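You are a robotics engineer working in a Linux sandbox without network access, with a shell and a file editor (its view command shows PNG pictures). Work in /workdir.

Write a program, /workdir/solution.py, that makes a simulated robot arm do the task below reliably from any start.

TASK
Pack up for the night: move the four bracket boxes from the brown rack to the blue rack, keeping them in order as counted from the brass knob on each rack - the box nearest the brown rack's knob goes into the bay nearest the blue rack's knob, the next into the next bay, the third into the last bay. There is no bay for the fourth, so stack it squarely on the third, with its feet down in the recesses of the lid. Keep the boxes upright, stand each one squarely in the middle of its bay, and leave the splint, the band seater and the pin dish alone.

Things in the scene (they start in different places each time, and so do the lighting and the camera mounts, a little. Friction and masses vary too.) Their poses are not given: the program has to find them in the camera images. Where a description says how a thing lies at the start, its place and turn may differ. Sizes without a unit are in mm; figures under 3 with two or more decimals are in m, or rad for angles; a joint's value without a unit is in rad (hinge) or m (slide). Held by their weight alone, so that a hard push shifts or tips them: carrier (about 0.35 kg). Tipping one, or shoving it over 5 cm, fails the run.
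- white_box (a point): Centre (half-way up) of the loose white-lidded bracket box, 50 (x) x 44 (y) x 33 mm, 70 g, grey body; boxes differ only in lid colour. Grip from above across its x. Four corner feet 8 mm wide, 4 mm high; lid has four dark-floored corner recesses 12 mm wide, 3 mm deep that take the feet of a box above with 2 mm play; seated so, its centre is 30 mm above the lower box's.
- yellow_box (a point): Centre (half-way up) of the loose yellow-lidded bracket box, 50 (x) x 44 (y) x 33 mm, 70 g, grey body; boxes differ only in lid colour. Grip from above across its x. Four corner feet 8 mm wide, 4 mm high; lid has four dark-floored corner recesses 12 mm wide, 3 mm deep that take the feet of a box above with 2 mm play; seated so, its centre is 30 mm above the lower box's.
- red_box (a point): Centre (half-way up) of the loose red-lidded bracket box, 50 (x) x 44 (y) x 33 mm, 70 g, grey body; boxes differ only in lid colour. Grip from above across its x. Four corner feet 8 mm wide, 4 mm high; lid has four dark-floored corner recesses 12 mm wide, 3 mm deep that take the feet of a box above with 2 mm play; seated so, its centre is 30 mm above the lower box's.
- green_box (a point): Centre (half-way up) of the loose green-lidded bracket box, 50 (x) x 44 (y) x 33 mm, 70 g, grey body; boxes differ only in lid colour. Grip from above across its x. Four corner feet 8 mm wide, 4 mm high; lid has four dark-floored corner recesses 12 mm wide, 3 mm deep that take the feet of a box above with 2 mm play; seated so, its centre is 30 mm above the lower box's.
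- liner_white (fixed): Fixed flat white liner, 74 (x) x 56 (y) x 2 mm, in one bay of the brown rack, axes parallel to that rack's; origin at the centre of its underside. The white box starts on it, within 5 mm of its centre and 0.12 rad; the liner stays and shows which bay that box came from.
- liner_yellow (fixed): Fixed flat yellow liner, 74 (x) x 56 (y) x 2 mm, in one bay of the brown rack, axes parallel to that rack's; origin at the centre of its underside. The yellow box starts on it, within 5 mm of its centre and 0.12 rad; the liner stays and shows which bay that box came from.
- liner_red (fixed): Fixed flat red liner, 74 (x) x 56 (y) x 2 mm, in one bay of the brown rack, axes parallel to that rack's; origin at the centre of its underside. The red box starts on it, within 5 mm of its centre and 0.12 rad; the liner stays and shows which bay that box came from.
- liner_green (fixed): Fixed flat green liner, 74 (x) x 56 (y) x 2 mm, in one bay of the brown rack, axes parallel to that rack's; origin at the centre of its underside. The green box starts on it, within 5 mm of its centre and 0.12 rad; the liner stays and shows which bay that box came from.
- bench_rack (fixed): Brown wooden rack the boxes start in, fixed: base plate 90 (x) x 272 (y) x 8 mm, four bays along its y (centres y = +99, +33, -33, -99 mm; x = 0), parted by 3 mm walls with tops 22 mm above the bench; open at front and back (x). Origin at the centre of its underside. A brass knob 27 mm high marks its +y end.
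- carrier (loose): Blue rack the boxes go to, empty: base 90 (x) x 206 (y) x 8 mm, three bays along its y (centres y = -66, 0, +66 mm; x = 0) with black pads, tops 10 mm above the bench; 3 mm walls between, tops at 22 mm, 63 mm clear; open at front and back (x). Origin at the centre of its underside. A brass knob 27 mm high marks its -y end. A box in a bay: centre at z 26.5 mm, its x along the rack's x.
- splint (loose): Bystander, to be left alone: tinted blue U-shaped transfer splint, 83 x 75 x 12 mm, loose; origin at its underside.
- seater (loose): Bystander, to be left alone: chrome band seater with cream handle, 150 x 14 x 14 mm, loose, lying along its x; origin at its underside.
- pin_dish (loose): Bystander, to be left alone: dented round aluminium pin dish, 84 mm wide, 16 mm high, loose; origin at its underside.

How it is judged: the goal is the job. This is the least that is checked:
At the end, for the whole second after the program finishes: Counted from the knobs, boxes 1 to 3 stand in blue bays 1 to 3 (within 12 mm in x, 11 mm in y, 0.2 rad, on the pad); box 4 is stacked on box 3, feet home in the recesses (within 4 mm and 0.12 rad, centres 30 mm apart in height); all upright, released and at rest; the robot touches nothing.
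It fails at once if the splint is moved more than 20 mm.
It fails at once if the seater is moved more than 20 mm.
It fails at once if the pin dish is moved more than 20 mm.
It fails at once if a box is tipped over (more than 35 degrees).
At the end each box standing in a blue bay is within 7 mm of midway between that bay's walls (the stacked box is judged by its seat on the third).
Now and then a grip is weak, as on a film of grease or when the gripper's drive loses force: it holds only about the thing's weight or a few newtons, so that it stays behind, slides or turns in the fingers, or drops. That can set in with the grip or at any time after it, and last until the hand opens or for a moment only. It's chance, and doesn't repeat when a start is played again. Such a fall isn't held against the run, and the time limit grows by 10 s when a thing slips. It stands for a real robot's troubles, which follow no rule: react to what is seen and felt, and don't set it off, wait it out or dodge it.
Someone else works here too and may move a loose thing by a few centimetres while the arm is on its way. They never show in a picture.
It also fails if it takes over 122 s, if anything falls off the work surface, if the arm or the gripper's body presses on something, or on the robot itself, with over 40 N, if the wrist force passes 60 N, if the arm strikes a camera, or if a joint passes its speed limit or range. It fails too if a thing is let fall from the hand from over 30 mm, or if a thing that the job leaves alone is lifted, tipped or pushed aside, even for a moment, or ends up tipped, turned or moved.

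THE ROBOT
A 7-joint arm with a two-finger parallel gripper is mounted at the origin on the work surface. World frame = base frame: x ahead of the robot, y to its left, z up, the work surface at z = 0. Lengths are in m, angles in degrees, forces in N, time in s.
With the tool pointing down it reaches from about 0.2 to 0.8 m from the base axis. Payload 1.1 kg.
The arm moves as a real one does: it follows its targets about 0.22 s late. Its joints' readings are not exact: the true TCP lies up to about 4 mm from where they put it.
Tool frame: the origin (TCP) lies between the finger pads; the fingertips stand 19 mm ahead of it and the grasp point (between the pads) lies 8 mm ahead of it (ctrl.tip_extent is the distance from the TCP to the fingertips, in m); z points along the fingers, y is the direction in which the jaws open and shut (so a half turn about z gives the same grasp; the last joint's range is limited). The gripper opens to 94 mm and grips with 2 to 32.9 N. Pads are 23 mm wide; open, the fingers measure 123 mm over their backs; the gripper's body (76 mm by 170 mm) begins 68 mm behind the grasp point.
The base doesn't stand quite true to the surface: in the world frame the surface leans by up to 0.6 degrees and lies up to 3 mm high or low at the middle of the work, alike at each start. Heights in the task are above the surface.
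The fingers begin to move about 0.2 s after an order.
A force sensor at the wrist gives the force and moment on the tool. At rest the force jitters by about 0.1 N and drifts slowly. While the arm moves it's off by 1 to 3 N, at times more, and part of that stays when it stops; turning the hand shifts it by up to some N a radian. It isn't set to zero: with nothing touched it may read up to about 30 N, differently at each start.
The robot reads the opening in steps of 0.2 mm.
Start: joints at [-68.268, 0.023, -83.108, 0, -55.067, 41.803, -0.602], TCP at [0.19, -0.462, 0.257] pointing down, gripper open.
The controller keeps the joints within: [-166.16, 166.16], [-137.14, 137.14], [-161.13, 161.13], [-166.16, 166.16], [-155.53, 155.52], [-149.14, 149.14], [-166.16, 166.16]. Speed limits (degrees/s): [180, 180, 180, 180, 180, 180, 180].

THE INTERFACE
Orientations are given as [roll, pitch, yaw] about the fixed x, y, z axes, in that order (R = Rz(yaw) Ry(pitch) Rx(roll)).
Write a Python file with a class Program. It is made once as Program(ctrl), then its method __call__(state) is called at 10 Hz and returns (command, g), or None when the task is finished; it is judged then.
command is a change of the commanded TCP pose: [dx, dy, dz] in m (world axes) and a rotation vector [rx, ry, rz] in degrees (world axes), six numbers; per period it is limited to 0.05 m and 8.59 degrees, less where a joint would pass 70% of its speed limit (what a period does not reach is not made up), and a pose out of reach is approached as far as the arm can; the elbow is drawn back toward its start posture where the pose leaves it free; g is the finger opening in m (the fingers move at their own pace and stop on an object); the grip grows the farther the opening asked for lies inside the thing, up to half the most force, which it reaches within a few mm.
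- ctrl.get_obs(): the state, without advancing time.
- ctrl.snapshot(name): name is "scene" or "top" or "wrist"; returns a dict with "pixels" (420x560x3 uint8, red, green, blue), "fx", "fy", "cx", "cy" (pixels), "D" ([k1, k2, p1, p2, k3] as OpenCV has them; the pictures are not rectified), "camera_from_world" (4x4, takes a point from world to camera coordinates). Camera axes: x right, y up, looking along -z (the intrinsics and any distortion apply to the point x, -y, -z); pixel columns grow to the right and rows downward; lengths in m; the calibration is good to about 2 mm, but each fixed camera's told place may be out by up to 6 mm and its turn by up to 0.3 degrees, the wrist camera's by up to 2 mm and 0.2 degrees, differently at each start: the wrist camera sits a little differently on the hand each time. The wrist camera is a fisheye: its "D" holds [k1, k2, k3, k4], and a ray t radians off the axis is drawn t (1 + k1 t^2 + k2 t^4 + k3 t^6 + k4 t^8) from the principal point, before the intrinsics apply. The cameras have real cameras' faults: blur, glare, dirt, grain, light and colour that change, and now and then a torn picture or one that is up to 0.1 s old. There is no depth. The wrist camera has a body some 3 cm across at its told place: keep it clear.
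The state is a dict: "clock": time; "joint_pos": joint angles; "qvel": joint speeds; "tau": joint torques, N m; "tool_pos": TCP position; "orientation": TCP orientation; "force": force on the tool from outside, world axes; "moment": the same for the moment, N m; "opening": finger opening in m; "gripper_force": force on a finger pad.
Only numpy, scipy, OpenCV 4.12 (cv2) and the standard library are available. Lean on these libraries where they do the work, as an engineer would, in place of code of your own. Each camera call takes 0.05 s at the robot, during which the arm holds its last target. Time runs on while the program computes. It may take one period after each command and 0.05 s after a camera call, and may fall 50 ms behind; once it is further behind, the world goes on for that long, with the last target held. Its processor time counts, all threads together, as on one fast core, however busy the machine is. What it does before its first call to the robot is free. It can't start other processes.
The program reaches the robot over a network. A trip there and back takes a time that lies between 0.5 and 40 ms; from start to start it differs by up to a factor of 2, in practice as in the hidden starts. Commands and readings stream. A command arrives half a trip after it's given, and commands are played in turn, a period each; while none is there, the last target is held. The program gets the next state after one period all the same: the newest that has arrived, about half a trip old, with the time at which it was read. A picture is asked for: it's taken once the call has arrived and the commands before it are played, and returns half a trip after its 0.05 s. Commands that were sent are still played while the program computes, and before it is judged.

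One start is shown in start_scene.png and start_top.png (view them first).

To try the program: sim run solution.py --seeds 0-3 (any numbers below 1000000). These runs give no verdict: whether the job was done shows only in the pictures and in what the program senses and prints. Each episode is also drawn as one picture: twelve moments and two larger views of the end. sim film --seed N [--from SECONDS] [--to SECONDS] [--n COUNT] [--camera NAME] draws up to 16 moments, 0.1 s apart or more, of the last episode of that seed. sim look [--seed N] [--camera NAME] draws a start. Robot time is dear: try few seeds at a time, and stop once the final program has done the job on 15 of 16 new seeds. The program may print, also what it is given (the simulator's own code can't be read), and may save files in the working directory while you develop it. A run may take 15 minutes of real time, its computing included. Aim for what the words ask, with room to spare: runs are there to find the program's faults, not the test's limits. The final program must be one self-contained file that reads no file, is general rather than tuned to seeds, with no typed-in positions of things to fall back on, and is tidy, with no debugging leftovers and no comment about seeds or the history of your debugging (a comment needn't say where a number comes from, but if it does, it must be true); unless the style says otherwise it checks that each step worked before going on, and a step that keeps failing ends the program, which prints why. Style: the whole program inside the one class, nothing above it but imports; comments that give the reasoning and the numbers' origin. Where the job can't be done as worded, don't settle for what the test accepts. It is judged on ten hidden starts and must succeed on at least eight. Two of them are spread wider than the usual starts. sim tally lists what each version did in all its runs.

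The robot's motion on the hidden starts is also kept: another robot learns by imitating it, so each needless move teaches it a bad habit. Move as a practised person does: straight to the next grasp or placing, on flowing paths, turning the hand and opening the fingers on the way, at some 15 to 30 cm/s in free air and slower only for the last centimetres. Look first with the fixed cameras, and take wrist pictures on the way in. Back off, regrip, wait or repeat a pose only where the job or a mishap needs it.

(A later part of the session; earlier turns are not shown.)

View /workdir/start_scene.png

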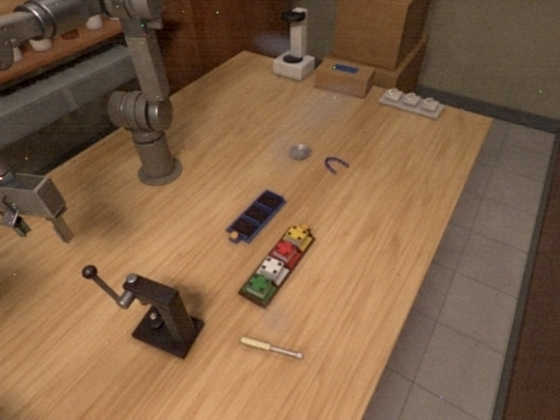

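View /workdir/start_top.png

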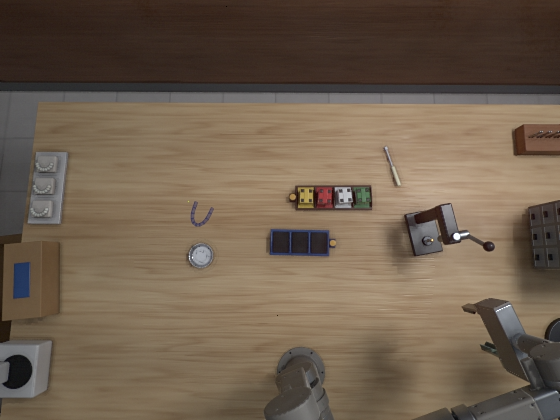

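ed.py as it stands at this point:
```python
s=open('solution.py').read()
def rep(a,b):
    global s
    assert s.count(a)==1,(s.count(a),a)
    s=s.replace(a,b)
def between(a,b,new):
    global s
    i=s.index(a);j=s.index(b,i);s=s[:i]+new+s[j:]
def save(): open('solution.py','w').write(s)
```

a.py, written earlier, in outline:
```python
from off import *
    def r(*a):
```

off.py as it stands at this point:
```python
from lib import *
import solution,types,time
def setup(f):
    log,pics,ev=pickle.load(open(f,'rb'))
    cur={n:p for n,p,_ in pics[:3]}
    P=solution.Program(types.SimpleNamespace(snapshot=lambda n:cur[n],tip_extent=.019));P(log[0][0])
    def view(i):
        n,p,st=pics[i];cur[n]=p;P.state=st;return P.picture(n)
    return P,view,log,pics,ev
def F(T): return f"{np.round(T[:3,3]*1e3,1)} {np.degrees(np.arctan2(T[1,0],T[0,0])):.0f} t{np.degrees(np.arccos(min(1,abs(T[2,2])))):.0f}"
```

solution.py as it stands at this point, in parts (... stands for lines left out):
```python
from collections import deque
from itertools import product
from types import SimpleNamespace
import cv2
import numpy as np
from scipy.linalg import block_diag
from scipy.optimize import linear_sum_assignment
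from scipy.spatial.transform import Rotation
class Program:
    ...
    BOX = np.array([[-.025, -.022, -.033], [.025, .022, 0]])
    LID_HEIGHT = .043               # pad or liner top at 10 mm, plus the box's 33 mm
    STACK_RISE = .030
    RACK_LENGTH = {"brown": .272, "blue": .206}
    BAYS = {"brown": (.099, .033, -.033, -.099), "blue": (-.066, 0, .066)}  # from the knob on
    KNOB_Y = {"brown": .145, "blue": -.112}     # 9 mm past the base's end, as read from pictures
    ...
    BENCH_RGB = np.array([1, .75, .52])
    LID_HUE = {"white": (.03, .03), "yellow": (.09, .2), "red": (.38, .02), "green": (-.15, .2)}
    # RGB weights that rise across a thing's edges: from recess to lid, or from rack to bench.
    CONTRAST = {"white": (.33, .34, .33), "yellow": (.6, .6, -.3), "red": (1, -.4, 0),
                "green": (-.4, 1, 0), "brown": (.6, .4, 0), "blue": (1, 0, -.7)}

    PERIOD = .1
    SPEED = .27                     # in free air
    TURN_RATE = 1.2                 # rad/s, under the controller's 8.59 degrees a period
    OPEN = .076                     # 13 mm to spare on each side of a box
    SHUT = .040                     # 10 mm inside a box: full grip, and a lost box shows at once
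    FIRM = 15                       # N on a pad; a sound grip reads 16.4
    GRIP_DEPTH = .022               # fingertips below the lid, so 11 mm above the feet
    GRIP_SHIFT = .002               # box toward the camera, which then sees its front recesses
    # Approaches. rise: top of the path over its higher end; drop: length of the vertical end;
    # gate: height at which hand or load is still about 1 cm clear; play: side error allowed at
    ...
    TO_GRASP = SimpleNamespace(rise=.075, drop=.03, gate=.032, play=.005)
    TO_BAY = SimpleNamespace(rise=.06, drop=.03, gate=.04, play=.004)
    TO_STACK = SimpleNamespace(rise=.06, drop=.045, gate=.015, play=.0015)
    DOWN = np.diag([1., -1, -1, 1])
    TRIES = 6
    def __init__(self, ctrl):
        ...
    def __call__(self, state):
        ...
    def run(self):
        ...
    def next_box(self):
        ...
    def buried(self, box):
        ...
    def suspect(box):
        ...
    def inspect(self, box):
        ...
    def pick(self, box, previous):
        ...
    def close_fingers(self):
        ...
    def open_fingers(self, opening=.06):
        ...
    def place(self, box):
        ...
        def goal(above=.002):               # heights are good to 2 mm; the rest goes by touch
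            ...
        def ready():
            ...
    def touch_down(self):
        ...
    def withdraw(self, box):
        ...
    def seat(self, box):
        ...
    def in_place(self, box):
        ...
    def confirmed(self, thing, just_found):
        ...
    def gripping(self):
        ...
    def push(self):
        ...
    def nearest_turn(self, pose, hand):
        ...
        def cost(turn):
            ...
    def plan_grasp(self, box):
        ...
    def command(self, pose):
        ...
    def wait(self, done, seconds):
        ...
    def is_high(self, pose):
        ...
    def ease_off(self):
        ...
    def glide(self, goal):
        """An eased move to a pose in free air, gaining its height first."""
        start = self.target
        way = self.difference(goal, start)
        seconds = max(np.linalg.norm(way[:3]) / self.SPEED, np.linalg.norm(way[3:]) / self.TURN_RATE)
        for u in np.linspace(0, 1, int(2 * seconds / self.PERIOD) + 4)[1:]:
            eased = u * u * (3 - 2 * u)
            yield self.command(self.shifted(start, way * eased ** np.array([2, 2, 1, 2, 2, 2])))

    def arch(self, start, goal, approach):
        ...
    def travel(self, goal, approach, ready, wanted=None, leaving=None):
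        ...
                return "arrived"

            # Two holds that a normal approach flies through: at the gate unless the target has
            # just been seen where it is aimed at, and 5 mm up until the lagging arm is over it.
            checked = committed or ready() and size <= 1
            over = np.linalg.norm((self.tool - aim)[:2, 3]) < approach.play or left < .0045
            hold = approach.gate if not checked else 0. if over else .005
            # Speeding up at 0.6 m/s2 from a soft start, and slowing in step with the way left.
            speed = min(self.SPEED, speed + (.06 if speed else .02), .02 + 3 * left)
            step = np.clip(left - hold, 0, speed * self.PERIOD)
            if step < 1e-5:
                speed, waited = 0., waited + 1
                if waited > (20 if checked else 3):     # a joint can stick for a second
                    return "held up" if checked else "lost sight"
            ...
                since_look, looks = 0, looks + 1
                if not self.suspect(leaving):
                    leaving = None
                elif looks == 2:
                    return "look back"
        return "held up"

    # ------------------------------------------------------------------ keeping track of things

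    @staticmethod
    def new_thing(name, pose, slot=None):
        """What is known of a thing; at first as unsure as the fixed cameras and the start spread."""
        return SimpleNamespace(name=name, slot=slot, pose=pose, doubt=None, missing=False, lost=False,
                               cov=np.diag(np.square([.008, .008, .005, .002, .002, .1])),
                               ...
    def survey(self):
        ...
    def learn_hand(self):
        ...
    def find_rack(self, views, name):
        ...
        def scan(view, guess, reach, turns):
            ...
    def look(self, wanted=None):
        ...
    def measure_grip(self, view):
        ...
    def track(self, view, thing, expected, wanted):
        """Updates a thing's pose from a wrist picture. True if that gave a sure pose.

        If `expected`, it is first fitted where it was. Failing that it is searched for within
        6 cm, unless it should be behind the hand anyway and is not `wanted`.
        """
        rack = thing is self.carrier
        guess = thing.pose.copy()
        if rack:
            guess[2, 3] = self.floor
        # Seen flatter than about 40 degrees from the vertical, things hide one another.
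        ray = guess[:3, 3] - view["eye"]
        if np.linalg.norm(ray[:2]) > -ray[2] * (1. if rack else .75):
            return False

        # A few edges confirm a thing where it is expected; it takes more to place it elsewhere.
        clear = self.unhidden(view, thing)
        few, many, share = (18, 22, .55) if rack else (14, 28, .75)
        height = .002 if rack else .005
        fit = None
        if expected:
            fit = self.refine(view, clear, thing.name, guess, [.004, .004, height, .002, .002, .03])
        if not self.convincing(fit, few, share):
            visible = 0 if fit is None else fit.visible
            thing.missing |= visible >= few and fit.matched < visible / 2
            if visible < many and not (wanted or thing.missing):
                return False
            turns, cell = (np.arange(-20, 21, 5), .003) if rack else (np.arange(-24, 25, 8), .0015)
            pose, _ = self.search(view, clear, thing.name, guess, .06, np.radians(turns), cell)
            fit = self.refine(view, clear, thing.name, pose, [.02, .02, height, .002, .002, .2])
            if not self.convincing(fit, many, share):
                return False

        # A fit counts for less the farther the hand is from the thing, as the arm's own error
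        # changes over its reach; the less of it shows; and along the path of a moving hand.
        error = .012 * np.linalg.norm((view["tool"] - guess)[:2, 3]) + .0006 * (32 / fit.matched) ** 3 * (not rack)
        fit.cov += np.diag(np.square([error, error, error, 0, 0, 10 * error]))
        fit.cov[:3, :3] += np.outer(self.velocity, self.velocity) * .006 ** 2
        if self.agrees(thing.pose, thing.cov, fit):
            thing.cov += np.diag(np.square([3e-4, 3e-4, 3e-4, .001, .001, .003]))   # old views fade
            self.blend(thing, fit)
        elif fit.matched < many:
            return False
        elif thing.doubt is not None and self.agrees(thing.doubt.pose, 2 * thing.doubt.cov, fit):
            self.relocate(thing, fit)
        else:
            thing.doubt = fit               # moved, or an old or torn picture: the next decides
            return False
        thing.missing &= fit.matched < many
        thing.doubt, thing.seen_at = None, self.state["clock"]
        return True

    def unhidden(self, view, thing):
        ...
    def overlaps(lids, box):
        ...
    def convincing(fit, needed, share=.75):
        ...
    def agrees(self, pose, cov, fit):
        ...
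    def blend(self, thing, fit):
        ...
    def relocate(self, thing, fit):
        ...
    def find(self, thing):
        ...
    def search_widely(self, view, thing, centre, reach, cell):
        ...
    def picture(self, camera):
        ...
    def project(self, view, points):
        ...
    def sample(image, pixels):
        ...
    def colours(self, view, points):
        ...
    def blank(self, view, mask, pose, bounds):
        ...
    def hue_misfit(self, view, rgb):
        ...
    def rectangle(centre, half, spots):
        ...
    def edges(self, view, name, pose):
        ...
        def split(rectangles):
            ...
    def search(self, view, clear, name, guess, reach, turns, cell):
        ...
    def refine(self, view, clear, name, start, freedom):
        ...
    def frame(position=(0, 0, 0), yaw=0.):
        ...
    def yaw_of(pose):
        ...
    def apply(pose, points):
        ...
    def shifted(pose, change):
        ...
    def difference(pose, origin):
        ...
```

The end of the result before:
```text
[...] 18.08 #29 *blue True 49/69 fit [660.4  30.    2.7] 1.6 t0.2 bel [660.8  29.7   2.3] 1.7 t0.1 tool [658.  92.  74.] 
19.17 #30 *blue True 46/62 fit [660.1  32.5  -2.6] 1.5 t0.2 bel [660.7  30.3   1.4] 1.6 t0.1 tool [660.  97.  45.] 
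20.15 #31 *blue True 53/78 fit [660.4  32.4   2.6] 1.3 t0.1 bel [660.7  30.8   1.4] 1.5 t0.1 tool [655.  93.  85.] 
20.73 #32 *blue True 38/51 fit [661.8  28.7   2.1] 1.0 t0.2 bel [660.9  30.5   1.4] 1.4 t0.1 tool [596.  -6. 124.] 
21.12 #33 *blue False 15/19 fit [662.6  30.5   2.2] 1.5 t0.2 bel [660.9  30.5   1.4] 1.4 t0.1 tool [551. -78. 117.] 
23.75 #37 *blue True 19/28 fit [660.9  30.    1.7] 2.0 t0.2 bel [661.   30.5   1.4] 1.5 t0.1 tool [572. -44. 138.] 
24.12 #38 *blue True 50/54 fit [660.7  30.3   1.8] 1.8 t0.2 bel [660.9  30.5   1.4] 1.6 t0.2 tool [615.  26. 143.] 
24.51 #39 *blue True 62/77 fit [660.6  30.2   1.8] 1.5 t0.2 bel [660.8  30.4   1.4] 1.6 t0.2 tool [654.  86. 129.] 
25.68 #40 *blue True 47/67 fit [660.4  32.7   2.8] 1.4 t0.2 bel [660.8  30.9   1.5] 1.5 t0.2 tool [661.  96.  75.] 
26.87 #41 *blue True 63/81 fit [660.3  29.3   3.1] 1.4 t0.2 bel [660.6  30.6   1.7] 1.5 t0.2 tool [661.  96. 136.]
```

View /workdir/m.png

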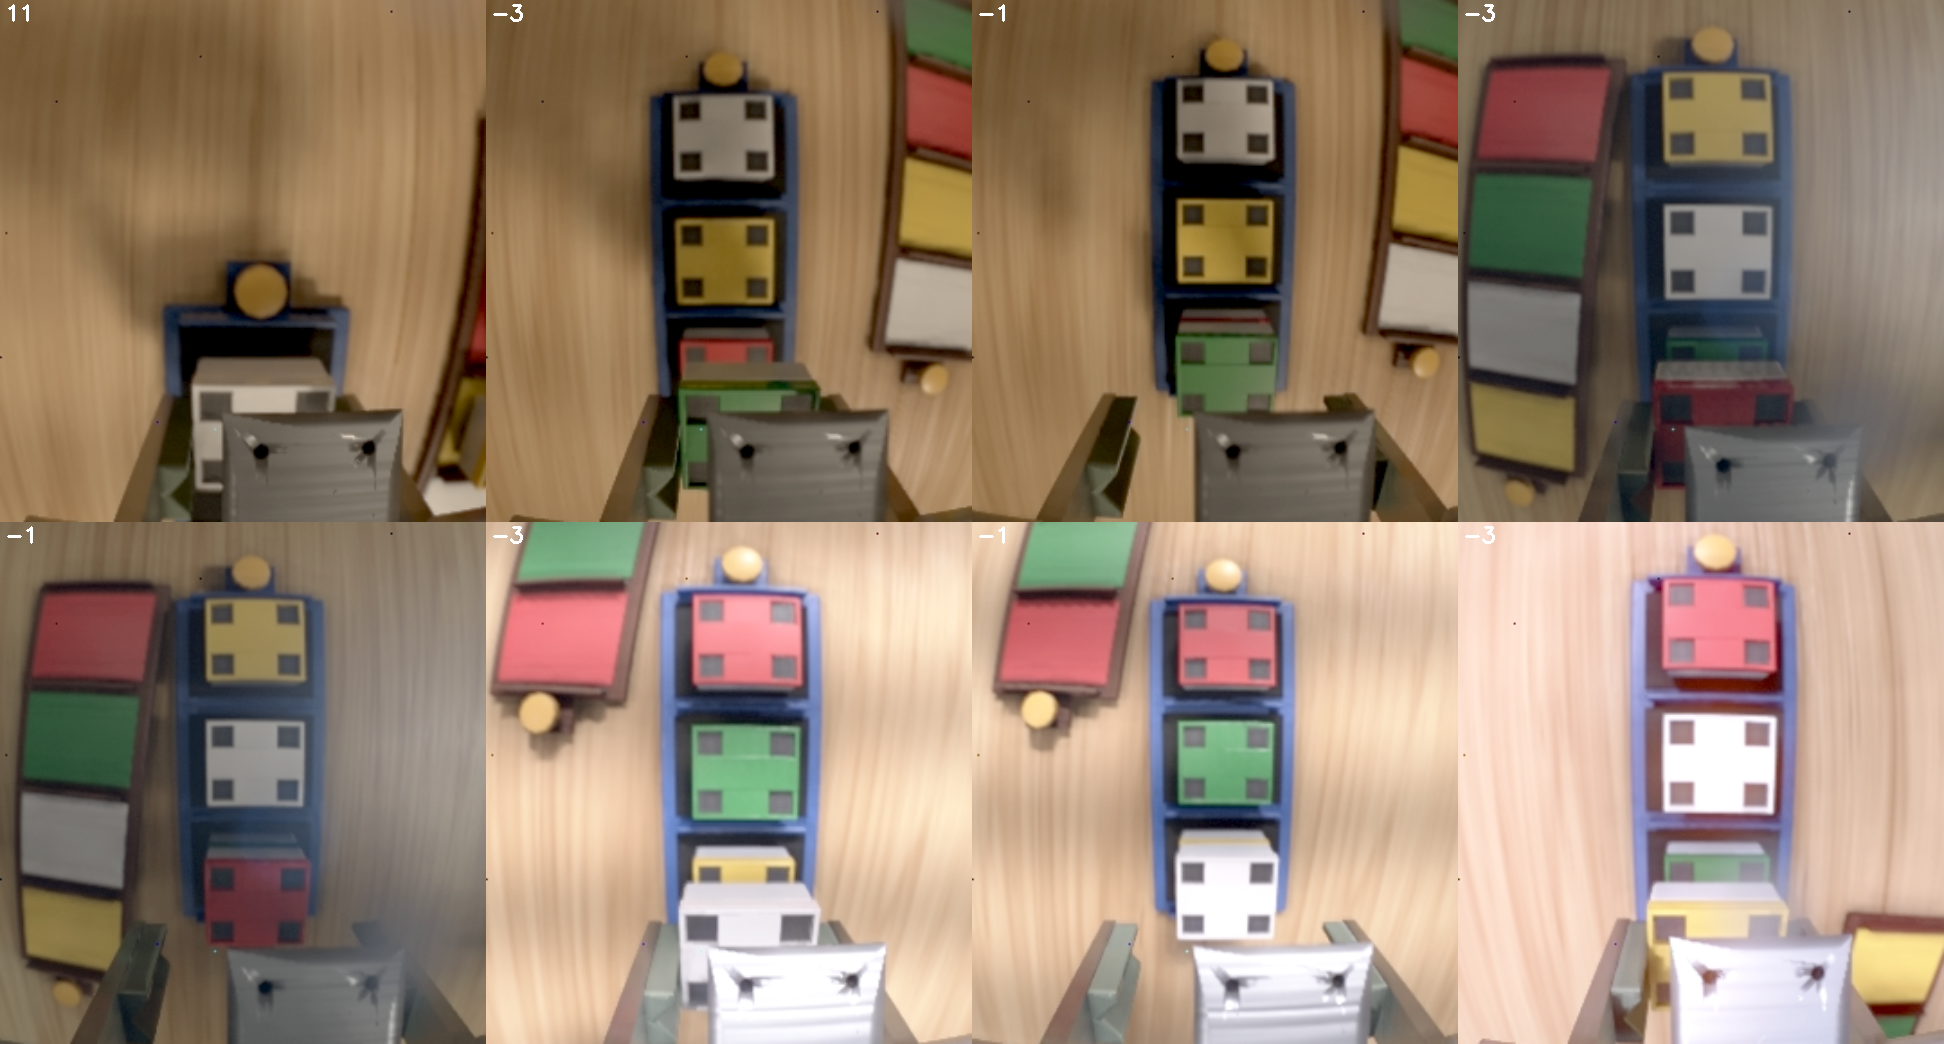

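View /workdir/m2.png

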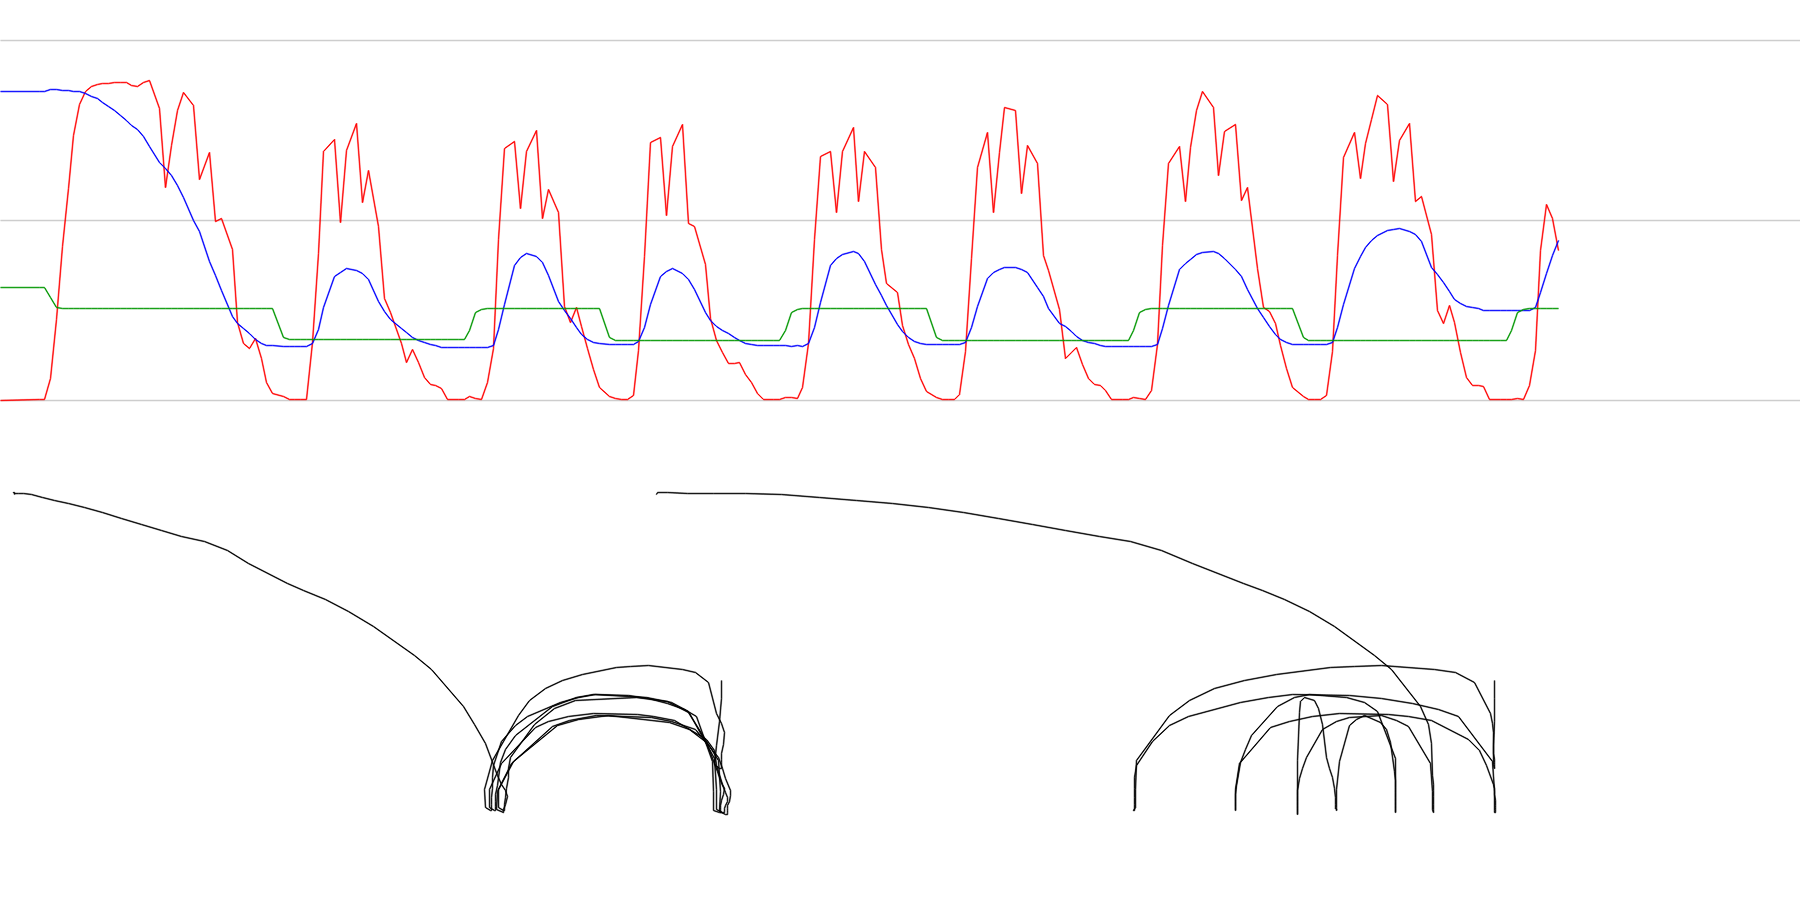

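```bash
cd /workdir; python3 - <<'E'
from ed import *
rep("OPEN = .076                     # 13 mm","OPEN = .072                     # 11 mm")
rep("if not self.convincing(fit, many, share):","if not self.convincing(fit, few if rack else many, share):")
rep("np.array([2, 2, 1, 2, 2, 2])","np.array([3, 3, 1, 3, 3, 3])")
between("            # Speeding up at","    # ------------------------------------------------------------------ keeping",'''
            # One picture after the lift, of the box taken or left; then more often toward the
            # goal, and at once if something is in doubt.
            if not lifted:
                due = lifted = self.tool[2, 3] > start[2, 3] + .012
            elif leaving is not None or left < approach.gate + .06 and not committed and not ready():
                due = True
            else:
                due = .012 < left < .32 and since_look >= (2 if left < .17 else 4)

            # Speeding up at 0.6 m/s2 from a soft start, and slowing in step with the way left.
            # A picture stalls the commands for 0.07 s, which the steps around it make up for.
            speed = min(self.SPEED, speed + (.06 if speed else .02), .02 + 3 * left)
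            seconds = self.PERIOD + .035 * (due or since_look == 0 and looks > 0)
            step = np.clip(left - hold, 0, speed * seconds)
            if step < 1e-5:
                speed, waited = 0., waited + 1
                if waited > (20 if checked else 3):     # a joint can stick for a second
                    return "held up" if checked else "lost sight"
            place = np.interp(done + step, length, np.arange(len(path)))
            offset = [np.interp(done + step, length, column) for column in path.T]
            yield self.command(self.shifted(start, offset))

            if self.held is not None:
                self.held.pose = self.tool @ self.grip
                if not self.gripping():
                    return "dropped"
            if done > .02 and self.push() > 7:          # well over the 1 to 3 N due to moving
                yield self.ease_off()
                return "touched"
            since_look += 1
            if due:
                self.look(wanted)
                since_look, looks = 0, looks + 1
                if not self.suspect(leaving):
                    leaving = None
                elif looks == 2:
                    return "look back"
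        return "held up"

''')
save()
E
cat > a.py <<'E'
from off import *
for f in sorted(glob.glob('d/run*')):
    S=solution.Program.search;o=[]
    def s(*a):
        r=S(*a);o.append(round(r[1],2));return r
    solution.Program.search=s
    P=setup(f)[0];solution.Program.search=S
    print(o,[(int(x.pose[0,3]*1e3),int(x.pose[1,3]*1e3),round(np.degrees(P.yaw_of(x.pose)))) for x in(P.source,P.carrier)],''.join(b.name[0] for b in P.boxes))
E
python3 a.py; sed -n 1,520p solution.py; awk 'length>100{print FILENAME":"FNR": "length}' solution.py
```

```text
[0.39, 0.23, 0.52, 0.5] [(519, 20, 5), (659, -88, -2)] wyrg
[0.41, 0.26, 0.53, 0.5] [(563, -77, -6), (714, -41, 6)] gywr
[0.35, 0.38, 0.51, 0.48] [(634, 30, 6), (477, -39, 4)] wryg
[0.32, 0.25, 0.52, 0.46] [(500, -28, -7), (713, 48, -8)] rwgy
[0.26, 0.18, 0.52, 0.49] [(570, 42, -2), (707, 91, -3)] wygr
[0.36, 0.3, 0.53, 0.45] [(555, 77, -7), (408, 172, 1)] gywr
[0.31, 0.22, 0.53, 0.46] [(590, 68, -6), (392, 173, -7)] wyrg
[0.28, 0.14, 0.49, 0.47] [(466, 78, -8), (638, 87, 4)] wryg
[0.3, 0.38, 0.52, 0.42] [(666, -47, -4), (450, 93, -8)] rgyw
[0.27, 0.22, 0.53, 0.45] [(594, 141, -5), (402, 156, 6)] ygwr
[0.33, 0.21, 0.52, 0.47] [(571, -46, -7), (430, -81, 1)] ywgr
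[0.27, 0.27, 0.52, 0.45] [(668, 12, 2), (532, 29, -6)] wgyr
[0.34, 0.23, 0.53, 0.5] [(455, 94, -7), (580, -115, -6)] gryw
[0.28, 0.28, 0.51, 0.49] [(468, 167, -8), (576, -67, -3)] rwgy
[0.32, 0.22, 0.52, 0.47] [(669, -7, -4), (472, 45, -9)] wyrg
[0.23, 0.24, 0.52, 0.48] [(549, -30, 5), (429, -119, 7)] wrgy
[0.31, 0.13, 0.53, 0.47] [(506, -36, -2), (655, 37, 2)] wyrg
[0.29, 0.22, 0.53, 0.43] [(566, 30, 8), (405, 134, -2)] ywgr
[0.3, 0.25, 0.52, 0.5] [(511, -2, -8), (662, -25, -6)] gwry
[0.13, 0.11, 0.18, 0.53, 0.48] [(543, -152, -3), (416, 19, 6)] rgyw
from collections import deque
from itertools import product
from types import SimpleNamespace

import cv2
import numpy as np
from scipy.linalg import block_diag
from scipy.optimize import linear_sum_assignment
from scipy.spatial.transform import Rotation


class Program:
    """Moves the four bracket boxes from the brown rack to the blue one, in order from the knobs.

    The fixed cameras find the racks, their knobs and the order of the lids. Wrist pictures taken
    on the way in then keep each pose up to date, that of the box in the hand too. Held box and
    target are thus measured by the same camera, and its mounting error and the arm's error cancel.

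    Poses are 4x4 matrices, in m and rad. A box's origin is here the centre of its lid's top.
    The job is written as generators that yield one command a period.
    """

    # Sizes from the task description; bounds are [low corner, high corner] in the thing's frame.
    BOX = np.array([[-.025, -.022, -.033], [.025, .022, 0]])
    LID_HEIGHT = .043               # pad or liner top at 10 mm, plus the box's 33 mm
    STACK_RISE = .030
    RACK_LENGTH = {"brown": .272, "blue": .206}
    BAYS = {"brown": (.099, .033, -.033, -.099), "blue": (-.066, 0, .066)}  # from the knob on
    KNOB_Y = {"brown": .145, "blue": -.112}     # 9 mm past the base's end, as read from pictures

    # Colours measured in sample pictures. A hue is (R - G, G - B) / (R + G + B) once the picture
    # is balanced so that the bench has its usual colour.
    BENCH_RGB = np.array([1, .75, .52])
    LID_HUE = {"white": (.03, .03), "yellow": (.09, .2), "red": (.38, .02), "green": (-.15, .2)}
    # RGB weights that rise across a thing's edges: from recess to lid, or from rack to bench.
    CONTRAST = {"white": (.33, .34, .33), "yellow": (.6, .6, -.3), "red": (1, -.4, 0),
                "green": (-.4, 1, 0), "brown": (.6, .4, 0), "blue": (1, 0, -.7)}

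    PERIOD = .1
    SPEED = .27                     # in free air
    TURN_RATE = 1.2                 # rad/s, under the controller's 8.59 degrees a period
    OPEN = .072                     # 11 mm to spare on each side of a box
    SHUT = .040                     # 10 mm inside a box: full grip, and a lost box shows at once
    FIRM = 15                       # N on a pad; a sound grip reads 16.4
    GRIP_DEPTH = .022               # fingertips below the lid, so 11 mm above the feet
    GRIP_SHIFT = .002               # box toward the camera, which then sees its front recesses
    # Approaches. rise: top of the path over its higher end; drop: length of the vertical end;
    # gate: height at which hand or load is still about 1 cm clear; play: side error allowed at
    # the last moment. The camera sees a whole lid from 7 cm up, and past a held box the lower
    # lid's front recesses from 4 cm up. A box is carried low, 27 mm over the other lids.
    TO_GRASP = SimpleNamespace(rise=.075, drop=.03, gate=.032, play=.005)
    TO_BAY = SimpleNamespace(rise=.06, drop=.03, gate=.04, play=.004)
    TO_STACK = SimpleNamespace(rise=.06, drop=.045, gate=.015, play=.0015)
    DOWN = np.diag([1., -1, -1, 1])
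    TRIES = 6

    def __init__(self, ctrl):
        cv2.setNumThreads(1)
        self.ctrl = ctrl
        self.state = None
        self.tool = self.target = self.home = None      # TCP pose: read, commanded, at the start
        self.velocity = np.zeros(3)
        self.forces = deque(maxlen=11)
        self.opening = self.OPEN
        self.mount = self.bracket = None    # wrist camera on the hand; corner of what blocks it
        self.source = self.carrier = None
        self.boxes = []
        self.held = None                    # the box in the hand
        self.grip = np.eye(4)               # its pose in the tool frame
        self.floor = 0.                     # height of the bench under the blue rack
        self.job = self.run()

    def __call__(self, state):
        tool = self.frame(state["tool_pos"])
        tool[:3, :3] = Rotation.from_euler("xyz", state["orientation"], degrees=True).as_matrix()
        if self.state is None:
            self.home = self.target = self.frame(tool[:3, 3], self.yaw_of(tool)) @ self.DOWN
        elif state["clock"] > self.state["clock"]:
            self.velocity = (tool - self.tool)[:3, 3] / (state["clock"] - self.state["clock"])
        self.state, self.tool = state, tool
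        self.forces.append(state["force"][2])
        try:
            return next(self.job, None)
        except RuntimeError as reason:
            print(f"Stopped: {reason}")
            return None

    # ------------------------------------------------------------------ the job

    def run(self):
        yield from self.survey()
        previous = None                     # the box just set down, if any
        while (box := self.next_box()) is not None:
            box.tries += 1
            if box.tries > self.TRIES:
                raise RuntimeError(f"the {box.name} box is not in place after {self.TRIES} tries")
            trouble = (yield from self.pick(box, previous)) or (yield from self.place(box))
            previous = None
            if trouble:
                print(f"{self.state['clock']:.1f} s, {box.name} box: {trouble}")
            elif self.next_box() is None:
                yield from self.withdraw(box)
            else:
                previous = box
        print("Packed, from the knob: " + ", ".join(box.name for box in self.boxes))

    def next_box(self):
        """The first box not in place. It takes two pictures in a row to doubt a placed one."""
        return next((box for box in self.boxes
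                     if (not box.placed or box.complaints >= 2) and not self.buried(box)), None)

    def buried(self, box):
        """Whether the fourth box stands on this one."""
        fourth = self.boxes[3]
        return (box is not fourth and self.held is not fourth and not fourth.lost
                and box.placed and np.linalg.norm((fourth.pose - box.pose)[:2, 3]) < .03)

    @staticmethod
    def suspect(box):
        """Whether the last picture failed to show a placed box in its place."""
        return box is not None and (box.missing or box.complaints > 0 or box.doubt is not None)

    def inspect(self, box):
        """Takes a proper look at a placed box, and marks it to be done again if need be."""
        yield from self.find(box)
        box.placed, box.complaints = self.in_place(box), 0

    def pick(self, box, previous):
        """Grips the box, checking the previous one on leaving it. Returns any trouble."""
        self.opening = self.OPEN
        if box.lost or box.placed:
            box.placed, box.complaints = False, 0
            yield from self.find(box)
        just_found = self.is_high(self.target) and self.confirmed(box, False)
        side, self.opening, offset = self.plan_grasp(box)
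        outcome = yield from self.travel(lambda: box.pose @ side @ offset, self.TO_GRASP,
                                         lambda: self.confirmed(box, just_found), box, previous)
        if outcome == "look back":
            yield from self.inspect(previous)
            return f"put off for a second look at the {previous.name} box"
        if outcome != "arrived":
            box.lost = True
            return f"{outcome} on the way to the grasp"
        if self.next_box() is not box:
            return "an earlier box has to be put right first"
        # The fingers start 0.2 s late, in which time the arm covers its last 6 mm.
        yield from self.wait(lambda: self.tool[2, 3] - self.target[2, 3] < .006, .6)
        if not (yield from self.close_fingers()):
            box.lost = True
            return "the fingers did not close on it"
        # The jaws square and centre the box. The camera sees their centre up to 2 mm aside, by
        # the same amount as in the last grip.
        x, _, z = (np.linalg.inv(self.tool) @ box.pose)[:3, 3]
        self.held, self.grip = box, self.frame((x, self.grip[1, 3], z)) @ np.linalg.inv(side)
        box.cov[:3, :3] += np.outer(self.tool[:3, 1], self.tool[:3, 1]) * .002 ** 2
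        if box.slot == 0 and box.tries == 1:        # from its liner, as high as the blue pads
            self.floor = box.pose[2, 3] - self.LID_HEIGHT
        return None

    def close_fingers(self):
        """Closes on a box, afresh if the grip is felt to be weak. True if a box is held."""
        for regrip in (False, True):
            if regrip:
                print(f"{self.state['clock']:.1f} s: weak grip, gripping again")
                yield from self.open_fingers()
            self.opening = self.SHUT
            yield from self.wait(lambda: False, .2)
            self.look()                     # a sharp picture, while the fingers are on their way
            yield from self.wait(lambda: self.state["opening"] < .052, 1.)
            firm = yield from self.wait(lambda: self.state["gripper_force"] > self.FIRM, .2)
            if firm or not self.gripping():
                break
        return self.gripping()

    def open_fingers(self, opening=.06):
        self.opening = opening
        if not (yield from self.wait(lambda: self.state["opening"] > .052, 2.)):
            raise RuntimeError("the fingers do not open")

    def place(self, box):
        """Sets the held box down in its place. Returns what went wrong, if anything."""
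        stacking = box is self.boxes[3]
        support = self.boxes[2] if stacking else self.carrier
        approach = self.TO_STACK if stacking else self.TO_BAY
        half_turn = self.nearest_turn(self.seat(box), np.linalg.inv(self.grip))

        def goal(above=.002):               # heights are good to 2 mm; the rest goes by touch
            return self.seat(box) @ self.frame((0, 0, above)) @ half_turn @ np.linalg.inv(self.grip)

        def ready():
            # The held box hides most of the lower lid. That was measured when the hand left it,
            # which holds as long as the rack has not moved and no glimpse says otherwise.
            known = not stacking or not support.missing and support.doubt is None
            return known and self.confirmed(self.carrier, attempt > 0)

        for attempt in range(self.TRIES):
            outcome = yield from self.travel(goal, approach, ready)
            if outcome == "arrived":
                outcome = yield from self.touch_down()
            if outcome == "dropped":
                self.held, box.lost = None, True
                return "it slipped out of the fingers"
            if outcome in ("touched", "gave way"):
                self.look()
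                error = self.difference(self.tool, goal(0))
                # Feet that miss the recesses stand 3 mm high, a box on a wall 12 mm. If a second
                # try ends high too, the box may be askew in the hand: let go and see how it sits.
                too_high = .0095 if attempt else .002 if stacking else .007
                if error[2] < too_high and np.linalg.norm(error[:2]) < .005:
                    break
            print(f"{self.state['clock']:.1f} s, {box.name} box: not seated ({outcome})")
            yield from self.find(support)
        else:
            raise RuntimeError(f"the {box.name} box will not go down into its place")
        if outcome == "touched" and not stacking:
            self.floor += np.clip(error[2], -.003, .003)    # touch beats the camera at heights
        # Let go, the box settles a little, and upright if it was not.
        box.pose = self.frame((*box.pose[:2, 3], self.seat(box)[2, 3]), self.yaw_of(box.pose))
        box.cov += np.diag(np.square([.001, .001, .0015, 0, 0, .01]))
        self.held, box.placed = None, True
        yield from self.open_fingers(self.OPEN)
        return None

    def touch_down(self):
        """Creeps on at 1 cm/s until the support is felt, for at most 8 mm."""
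        for tick in range(12):
            if not self.gripping():
                return "dropped"
            if self.push() > 2:             # creeping, the reading wanders by less than 1 N
                yield self.ease_off()
                return "touched"
            yield self.command(self.shifted(self.target, [0, 0, -.001 * (tick < 8), 0, 0, 0]))
        return "gave way"                   # in a weak grip the box is down but slides upward

    def withdraw(self, box):
        """Lifts the hand clear of the last box and checks the finished rack."""
        start = self.state["clock"]
        yield from self.glide(self.shifted(self.target, [0, 0, .075, 0, 0, 0]))
        for _ in range(3):
            self.look(box)
            if box.seen_at > start and not any(other.complaints == 1 or other.doubt
                                               for other in self.boxes if not self.buried(other)):
                return
            yield self.command(self.target)
        if box.seen_at < start:
            yield from self.inspect(box)

    def seat(self, box):
        """The pose in which the box belongs."""
        if box.slot == 3:
            pose, height = self.boxes[2].pose, self.LID_HEIGHT + self.STACK_RISE
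        else:
            pose = self.carrier.pose @ self.frame((0, self.BAYS["blue"][box.slot], 0))
            height = self.LID_HEIGHT
        return self.frame((*pose[:2, 3], self.floor + height), self.yaw_of(pose))

    def in_place(self, box):
        """Whether x, y, z and turn are within limits somewhat tighter than the task's."""
        off = np.linalg.inv(self.seat(box)) @ box.pose
        limits = (.0028, .0028, .005, .08) if box.slot == 3 else (.009, .0055, .008, .14)
        return bool(np.all(np.abs([*off[:3, 3], off[1, 0]]) < limits)) and off[2, 2] > .99

    def confirmed(self, thing, just_found):
        """Whether a thing was seen within the last second, or searched out, and is not in doubt."""
        return thing.doubt is None and (just_found or self.state["clock"] - thing.seen_at < 1.)

    def gripping(self):
        return abs(self.state["opening"] - .05) < .003

    def push(self):
        """Upward force on the hand. The sensor has no zero, so the last second's median serves."""
        return self.forces[-1] - np.median(self.forces)

    def nearest_turn(self, pose, hand):
        """No turn or a half turn of a box, whichever keeps the camera on the side it began on."""
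        def cost(turn):
            goal = pose @ turn @ hand
            swing = np.arctan2(*goal[1::-1, 3]) - np.arctan2(*self.tool[1::-1, 3])
            yaw = self.difference(goal, self.tool)[5]
            last_joint = self.state["joint_pos"][6] + np.degrees(swing - yaw)
            overrun = max(abs(last_joint) - 160, 0)     # its range ends at 166 degrees
            return abs(self.difference(goal, self.home)[5]) + overrun
        return min((self.frame(), self.frame(yaw=np.pi)), key=cost)

    def plan_grasp(self, box):
        """The hand's orientation on the box, its opening, and its offset in its own frame.

        In a bay the usual grasp is free. Elsewhere the fingers may have to open less, move
        along the box or stop higher to miss walls and other boxes.
        """
        side = self.frame(yaw=np.pi / 2) @ self.DOWN
        side = self.nearest_turn(box.pose, side) @ side
        obstacles = [(other.pose, self.BOX[1, :2]) for other in self.boxes if other is not box]
        for rack in (self.source, self.carrier):
            base = self.frame((*rack.pose[:2, 3], self.floor), self.yaw_of(rack.pose))
            obstacles.append((base @ self.frame((0, self.KNOB_Y[rack.name], .027)), (.011, .011)))
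            for bay, wall in product(self.BAYS[rack.name], (-.033, .033)):
                obstacles.append((base @ self.frame((0, bay + wall, .022)), (.04, .0015)))
        options = []
        for opening, shift in product((self.OPEN, .06), (self.GRIP_SHIFT, -.005, .011, -.012)):
            across = np.linspace(.025, opening / 2 + .0145, 4)      # a finger is 14.5 mm thick
            tips = np.array(list(product(shift + np.linspace(-.012, .012, 5),
                                         np.r_[across, -across], [self.GRIP_DEPTH])))
            tips, depth = self.apply(box.pose @ side, tips), self.GRIP_DEPTH
            for top, half in obstacles:
                local = self.apply(np.linalg.inv(top), tips)
                over = np.all(np.abs(local[:, :2]) < np.add(half, .003), axis=1)
                depth = min(depth, self.GRIP_DEPTH - .003 + local[over, 2].min(initial=1))
            options.append((depth - .3 * abs(shift) + .1 * opening, opening, shift, depth))
        _, opening, shift, depth = max(options)
        return side, opening, self.frame((shift, 0, max(depth, .008) - self.ctrl.tip_extent))

    # ------------------------------------------------------------------ motion

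    def command(self, pose):
        """The step toward a pose, kept inside the controller's limits so that none of it is lost."""
        step = self.difference(pose, self.target)
        step /= max(1, np.linalg.norm(step[:3]) / .04, np.linalg.norm(step[3:]) / .14)
        self.target = self.shifted(self.target, step)
        return np.r_[step[:3], np.degrees(step[3:])], self.opening

    def wait(self, done, seconds):
        for _ in range(round(seconds / self.PERIOD)):
            if done():
                break
            yield self.command(self.target)
        return done()

    def is_high(self, pose):
        """Whether a hand there, even with a box in it, is well above everything on the racks."""
        return pose[2, 3] > self.floor + .12

    def ease_off(self):
        """Takes back the descent that the lagging arm has yet to make: 1 mm of it presses 5 N."""
        owed = max(self.tool[2, 3] - self.target[2, 3], 0)
        return self.command(self.shifted(self.target, [0, 0, min(owed, .03), 0, 0, 0]))

    def glide(self, goal):
        """An eased move to a pose in free air, gaining its height first."""
        start = self.target
        way = self.difference(goal, start)
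        seconds = max(np.linalg.norm(way[:3]) / self.SPEED, np.linalg.norm(way[3:]) / self.TURN_RATE)
        for u in np.linspace(0, 1, int(2 * seconds / self.PERIOD) + 4)[1:]:
            eased = u * u * (3 - 2 * u)
            yield self.command(self.shifted(start, way * eased ** np.array([3, 3, 1, 3, 3, 3])))

    def arch(self, start, goal, approach):
        """A path up, over and down, as offsets (shift, rotation vector) from the start pose.

        Its first 3 cm are vertical, which takes the fingers off a box, or a box out of its bay.
        """
        way = self.difference(goal, start)
        up = np.array([0, 0, 1., 0, 0, 0])
        leave, arrive = .03 * up, way + approach.drop * up
        if self.is_high(start):
            # Already high. Going sideways first keeps the hand near the base, inside the tall
            # press that stands between the arm's start pose and the racks.
            corners = [0 * up, way * [0, .5, 0, .5, .5, .5], way * (1 - .7 * up), arrive]
            corners[2][2] = max(corners[2][2], arrive[2])
        else:
            # A cubic Bezier curve gets 3/4 of the way to its inner control points.
            top = max(way[2] + approach.rise, .04)
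            height = (top - (leave[2] + arrive[2]) / 8) / .75
            corners = [leave, height * up, way * (1 - up) + height * up, arrive]
        u = np.linspace(0, 1, 60)[:, None]
        curve = np.hstack([(1 - u) ** 3, 3 * u * (1 - u) ** 2, 3 * u * u * (1 - u), u ** 3]) @ corners
        return np.vstack([0 * up, curve, way])

    def travel(self, goal, approach, ready, wanted=None, leaving=None):
        """Flies an arch to goal(), bending it as wrist pictures correct that pose.

        The last part is flown only if ready(). Returns "arrived", or why not: "touched",
        "dropped", "lost sight", "target moved", "held up", or "look back" if two pictures
        fail to show the box it is `leaving` in its place.
        """
        start, aim = self.target, goal()
        place, speed, left = 0., 0., np.inf
        since_look, looks, waited = 0, 0, 0
        checked, lifted = False, self.is_high(start)
        for _ in range(100):
            # The aim follows the goal by at most 12 mm and 3 degrees a period.
            change = self.difference(goal(), aim)
            size = max(np.linalg.norm(change[:3]) / .012, np.linalg.norm(change[3:]) / .05)
            committed = checked and left < approach.gate - .001
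            if committed and size > .5:
                return "target moved"       # too low by now to go sideways
            aim = self.shifted(aim, change / max(size, 1))
            path = self.arch(start, aim, approach)
            # Turning counts as distance, at the rate at which both reach their speed limits.
            legs = np.diff(path, axis=0) * np.repeat([1, self.SPEED / self.TURN_RATE], 3)
            length = np.r_[0, np.cumsum(np.linalg.norm(legs, axis=1) + 1e-9)]
            done = np.interp(place, np.arange(len(path)), length)
            left = length[-1] - done
            if left < 1e-4:
                return "arrived"

            # Two holds that a normal approach flies through: at the gate unless the target has
            # just been seen where it is aimed at, and 5 mm up until the lagging arm is over it.
            checked = committed or ready() and size <= 1
            over = np.linalg.norm((self.tool - aim)[:2, 3]) < approach.play or left < .0045
            hold = approach.gate if not checked else 0. if over else .005

            # One picture after the lift, of the box taken or left; then more often toward the
            # goal, and at once if something is in doubt.
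            if not lifted:
                due = lifted = self.tool[2, 3] > start[2, 3] + .012
            elif leaving is not None or left < approach.gate + .06 and not committed and not ready():
                due = True
            else:
                due = .012 < left < .32 and since_look >= (2 if left < .17 else 4)

            # Speeding up at 0.6 m/s2 from a soft start, and slowing in step with the way left.
            # A picture stalls the commands for 0.07 s, which the steps around it make up for.
            speed = min(self.SPEED, speed + (.06 if speed else .02), .02 + 3 * left)
            seconds = self.PERIOD + .035 * (due or since_look == 0 and looks > 0)
            step = np.clip(left - hold, 0, speed * seconds)
            if step < 1e-5:
                speed, waited = 0., waited + 1
                if waited > (20 if checked else 3):     # a joint can stick for a second
                    return "held up" if checked else "lost sight"
            place = np.interp(done + step, length, np.arange(len(path)))
            offset = [np.interp(done + step, length, column) for column in path.T]
            yield self.command(self.shifted(start, offset))

            if self.held is not None:
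                self.held.pose = self.tool @ self.grip
                if not self.gripping():
                    return "dropped"
            if done > .02 and self.push() > 7:          # well over the 1 to 3 N due to moving
                yield self.ease_off()
                return "touched"
            since_look += 1
            if due:
                self.look(wanted)
                since_look, looks = 0, looks + 1
                if not self.suspect(leaving):
                    leaving = None
                elif looks == 2:
                    return "look back"
        return "held up"

    # ------------------------------------------------------------------ keeping track of things

    @staticmethod
    def new_thing(name, pose, slot=None):
        """What is known of a thing; at first as unsure as the fixed cameras and the start spread."""
        return SimpleNamespace(name=name, slot=slot, pose=pose, doubt=None, missing=False, lost=False,
                               cov=np.diag(np.square([.008, .008, .005, .002, .002, .1])),
                               seen_at=-np.inf, seen_from=pose[:3, 3].copy(),
                               placed=False, complaints=0, tries=0)

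    def survey(self):
        """Finds both racks, their knob ends and the order of the lids with the fixed cameras."""
        self.learn_hand()
        for _ in range(self.TRIES):
            views = [self.picture("top"), self.picture("scene")]
            brown = self.find_rack(views, "brown")
            blue = self.find_rack(views, "blue")
            if brown is not None and blue is not None:
                break
            yield self.command(self.target)
        else:
            raise RuntimeError("the fixed cameras do not show both racks and their knobs")
        self.source, self.carrier = self.new_thing("brown", brown), self.new_thing("blue", blue)
        lids = [brown @ self.frame((0, y, self.LID_HEIGHT)) for y in self.BAYS["brown"]]
        middle = np.array(list(product((-.004, 0, .004), (-.004, 0, .004), [0])))
        spots = np.array([self.apply(lid, middle) for lid in lids])
        misfit = sum(self.hue_misfit(view, self.colours(view, spots).mean(1)) for view in views)
        for slot, colour in zip(*linear_sum_assignment(misfit)):
            self.boxes.append(self.new_thing(list(self.LID_HUE)[colour], lids[slot], slot))

    def learn_hand(self):
        """Notes where the wrist camera sits, and the corner of the bracket that blocks its view."""
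        shot = self.ctrl.snapshot("wrist")
        self.mount = shot["camera_from_world"] @ self.tool
        # In sample pictures its top lay in rows 243 to 255, its left side in columns 265 to 280.
        pixels = shot["pixels"].astype(float)
        strips = pixels[238:261, 290:340].mean(1), pixels[262:292, 259:286].mean(0)
        row, column = (np.linalg.norm(s[2:] - s[:-2], axis=1) for s in strips)
        self.bracket = (238 + np.argmax(row > .6 * row.max()),
                        259 + np.argmax(column > .6 * column.max()))

    def find_rack(self, views, name):
        """A rack's pose anywhere in reach, or None. Its area is then barred to later searches."""
        def scan(view, guess, reach, turns):
            return *self.search(view, view["clear"], name, guess, reach, turns, .004), view

        anywhere = self.frame((.5, 0, 0)), .36, np.radians(np.arange(-90, 90, 6))
        pose, score, view = scan(views[0], *anywhere)
        if score < .15:                     # dirt or glare spoils the top view
            pose, score, view = max((pose, score, view), scan(views[1], *anywhere),
                                    key=lambda found: found[1])
        fit = self.refine(view, view["clear"], name, pose, [.02, .02, 1e-4, 1e-4, 1e-4, .2])
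        if score <= 0 or fit is None:
            return None
        # The knob shows as a disc, 22 mm across, brighter and yellower than the ring around it.
        circle = np.array([(np.cos(a), np.sin(a), 0) for a in np.arange(12) * np.pi / 6])
        rings = np.array([.005 * circle, .015 * circle]) + (0, self.KNOB_Y[name], .027)
        turns, brass = (self.frame(), self.frame(yaw=np.pi)), np.zeros(2)
        for each in views:
            seen = fit.pose if each is view else scan(each, fit.pose, .016, [0])[0]
            for end, turn in enumerate(turns):
                disc, ring = self.colours(each, self.apply(seen @ turn, rings)).mean(1)
                brass[end] += (disc - ring) @ (.5, .5, -.5) / each["level"] * (1 if each is view else .3)
            half = self.RACK_LENGTH[name] / 2
            self.blank(each, each["clear"], seen, [[-.045, -half, 0], [.045, half, .03]])
        if np.ptp(brass) < .02:
            return None
        return fit.pose @ turns[brass.argmax()]

    def look(self, wanted=None):
        """Takes a wrist picture and updates all that it shows well. Returns the picture."""
        view = self.picture("wrist")
        if self.held is not None:
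            self.measure_grip(view)
            self.blank(view, view["clear"], self.held.pose, self.BOX)
        covered = self.boxes[2] if self.boxes[3].pose[2, 3] > self.floor + .06 and self.held is None else None
        seen = [box for box in self.boxes if box is not self.held and box is not covered
                and not box.lost and self.track(view, box, True, box is wanted) and box.placed]
        # The rack's long sides fit wherever it lies along them, so it is searched for afresh
solution.py:316: 101
solution.py:342: 101
solution.py:366: 102
solution.py:407: 101
solution.py:446: 101
solution.py:447: 102
solution.py:504: 105
solution.py:517: 110
solution.py:533: 103
solution.py:588: 115
solution.py:659: 105
solution.py:777: 110
solution.py:802: 104
solution.py:856: 101
solution.py:866: 109
solution.py:881: 103
solution.py:886: 114
```

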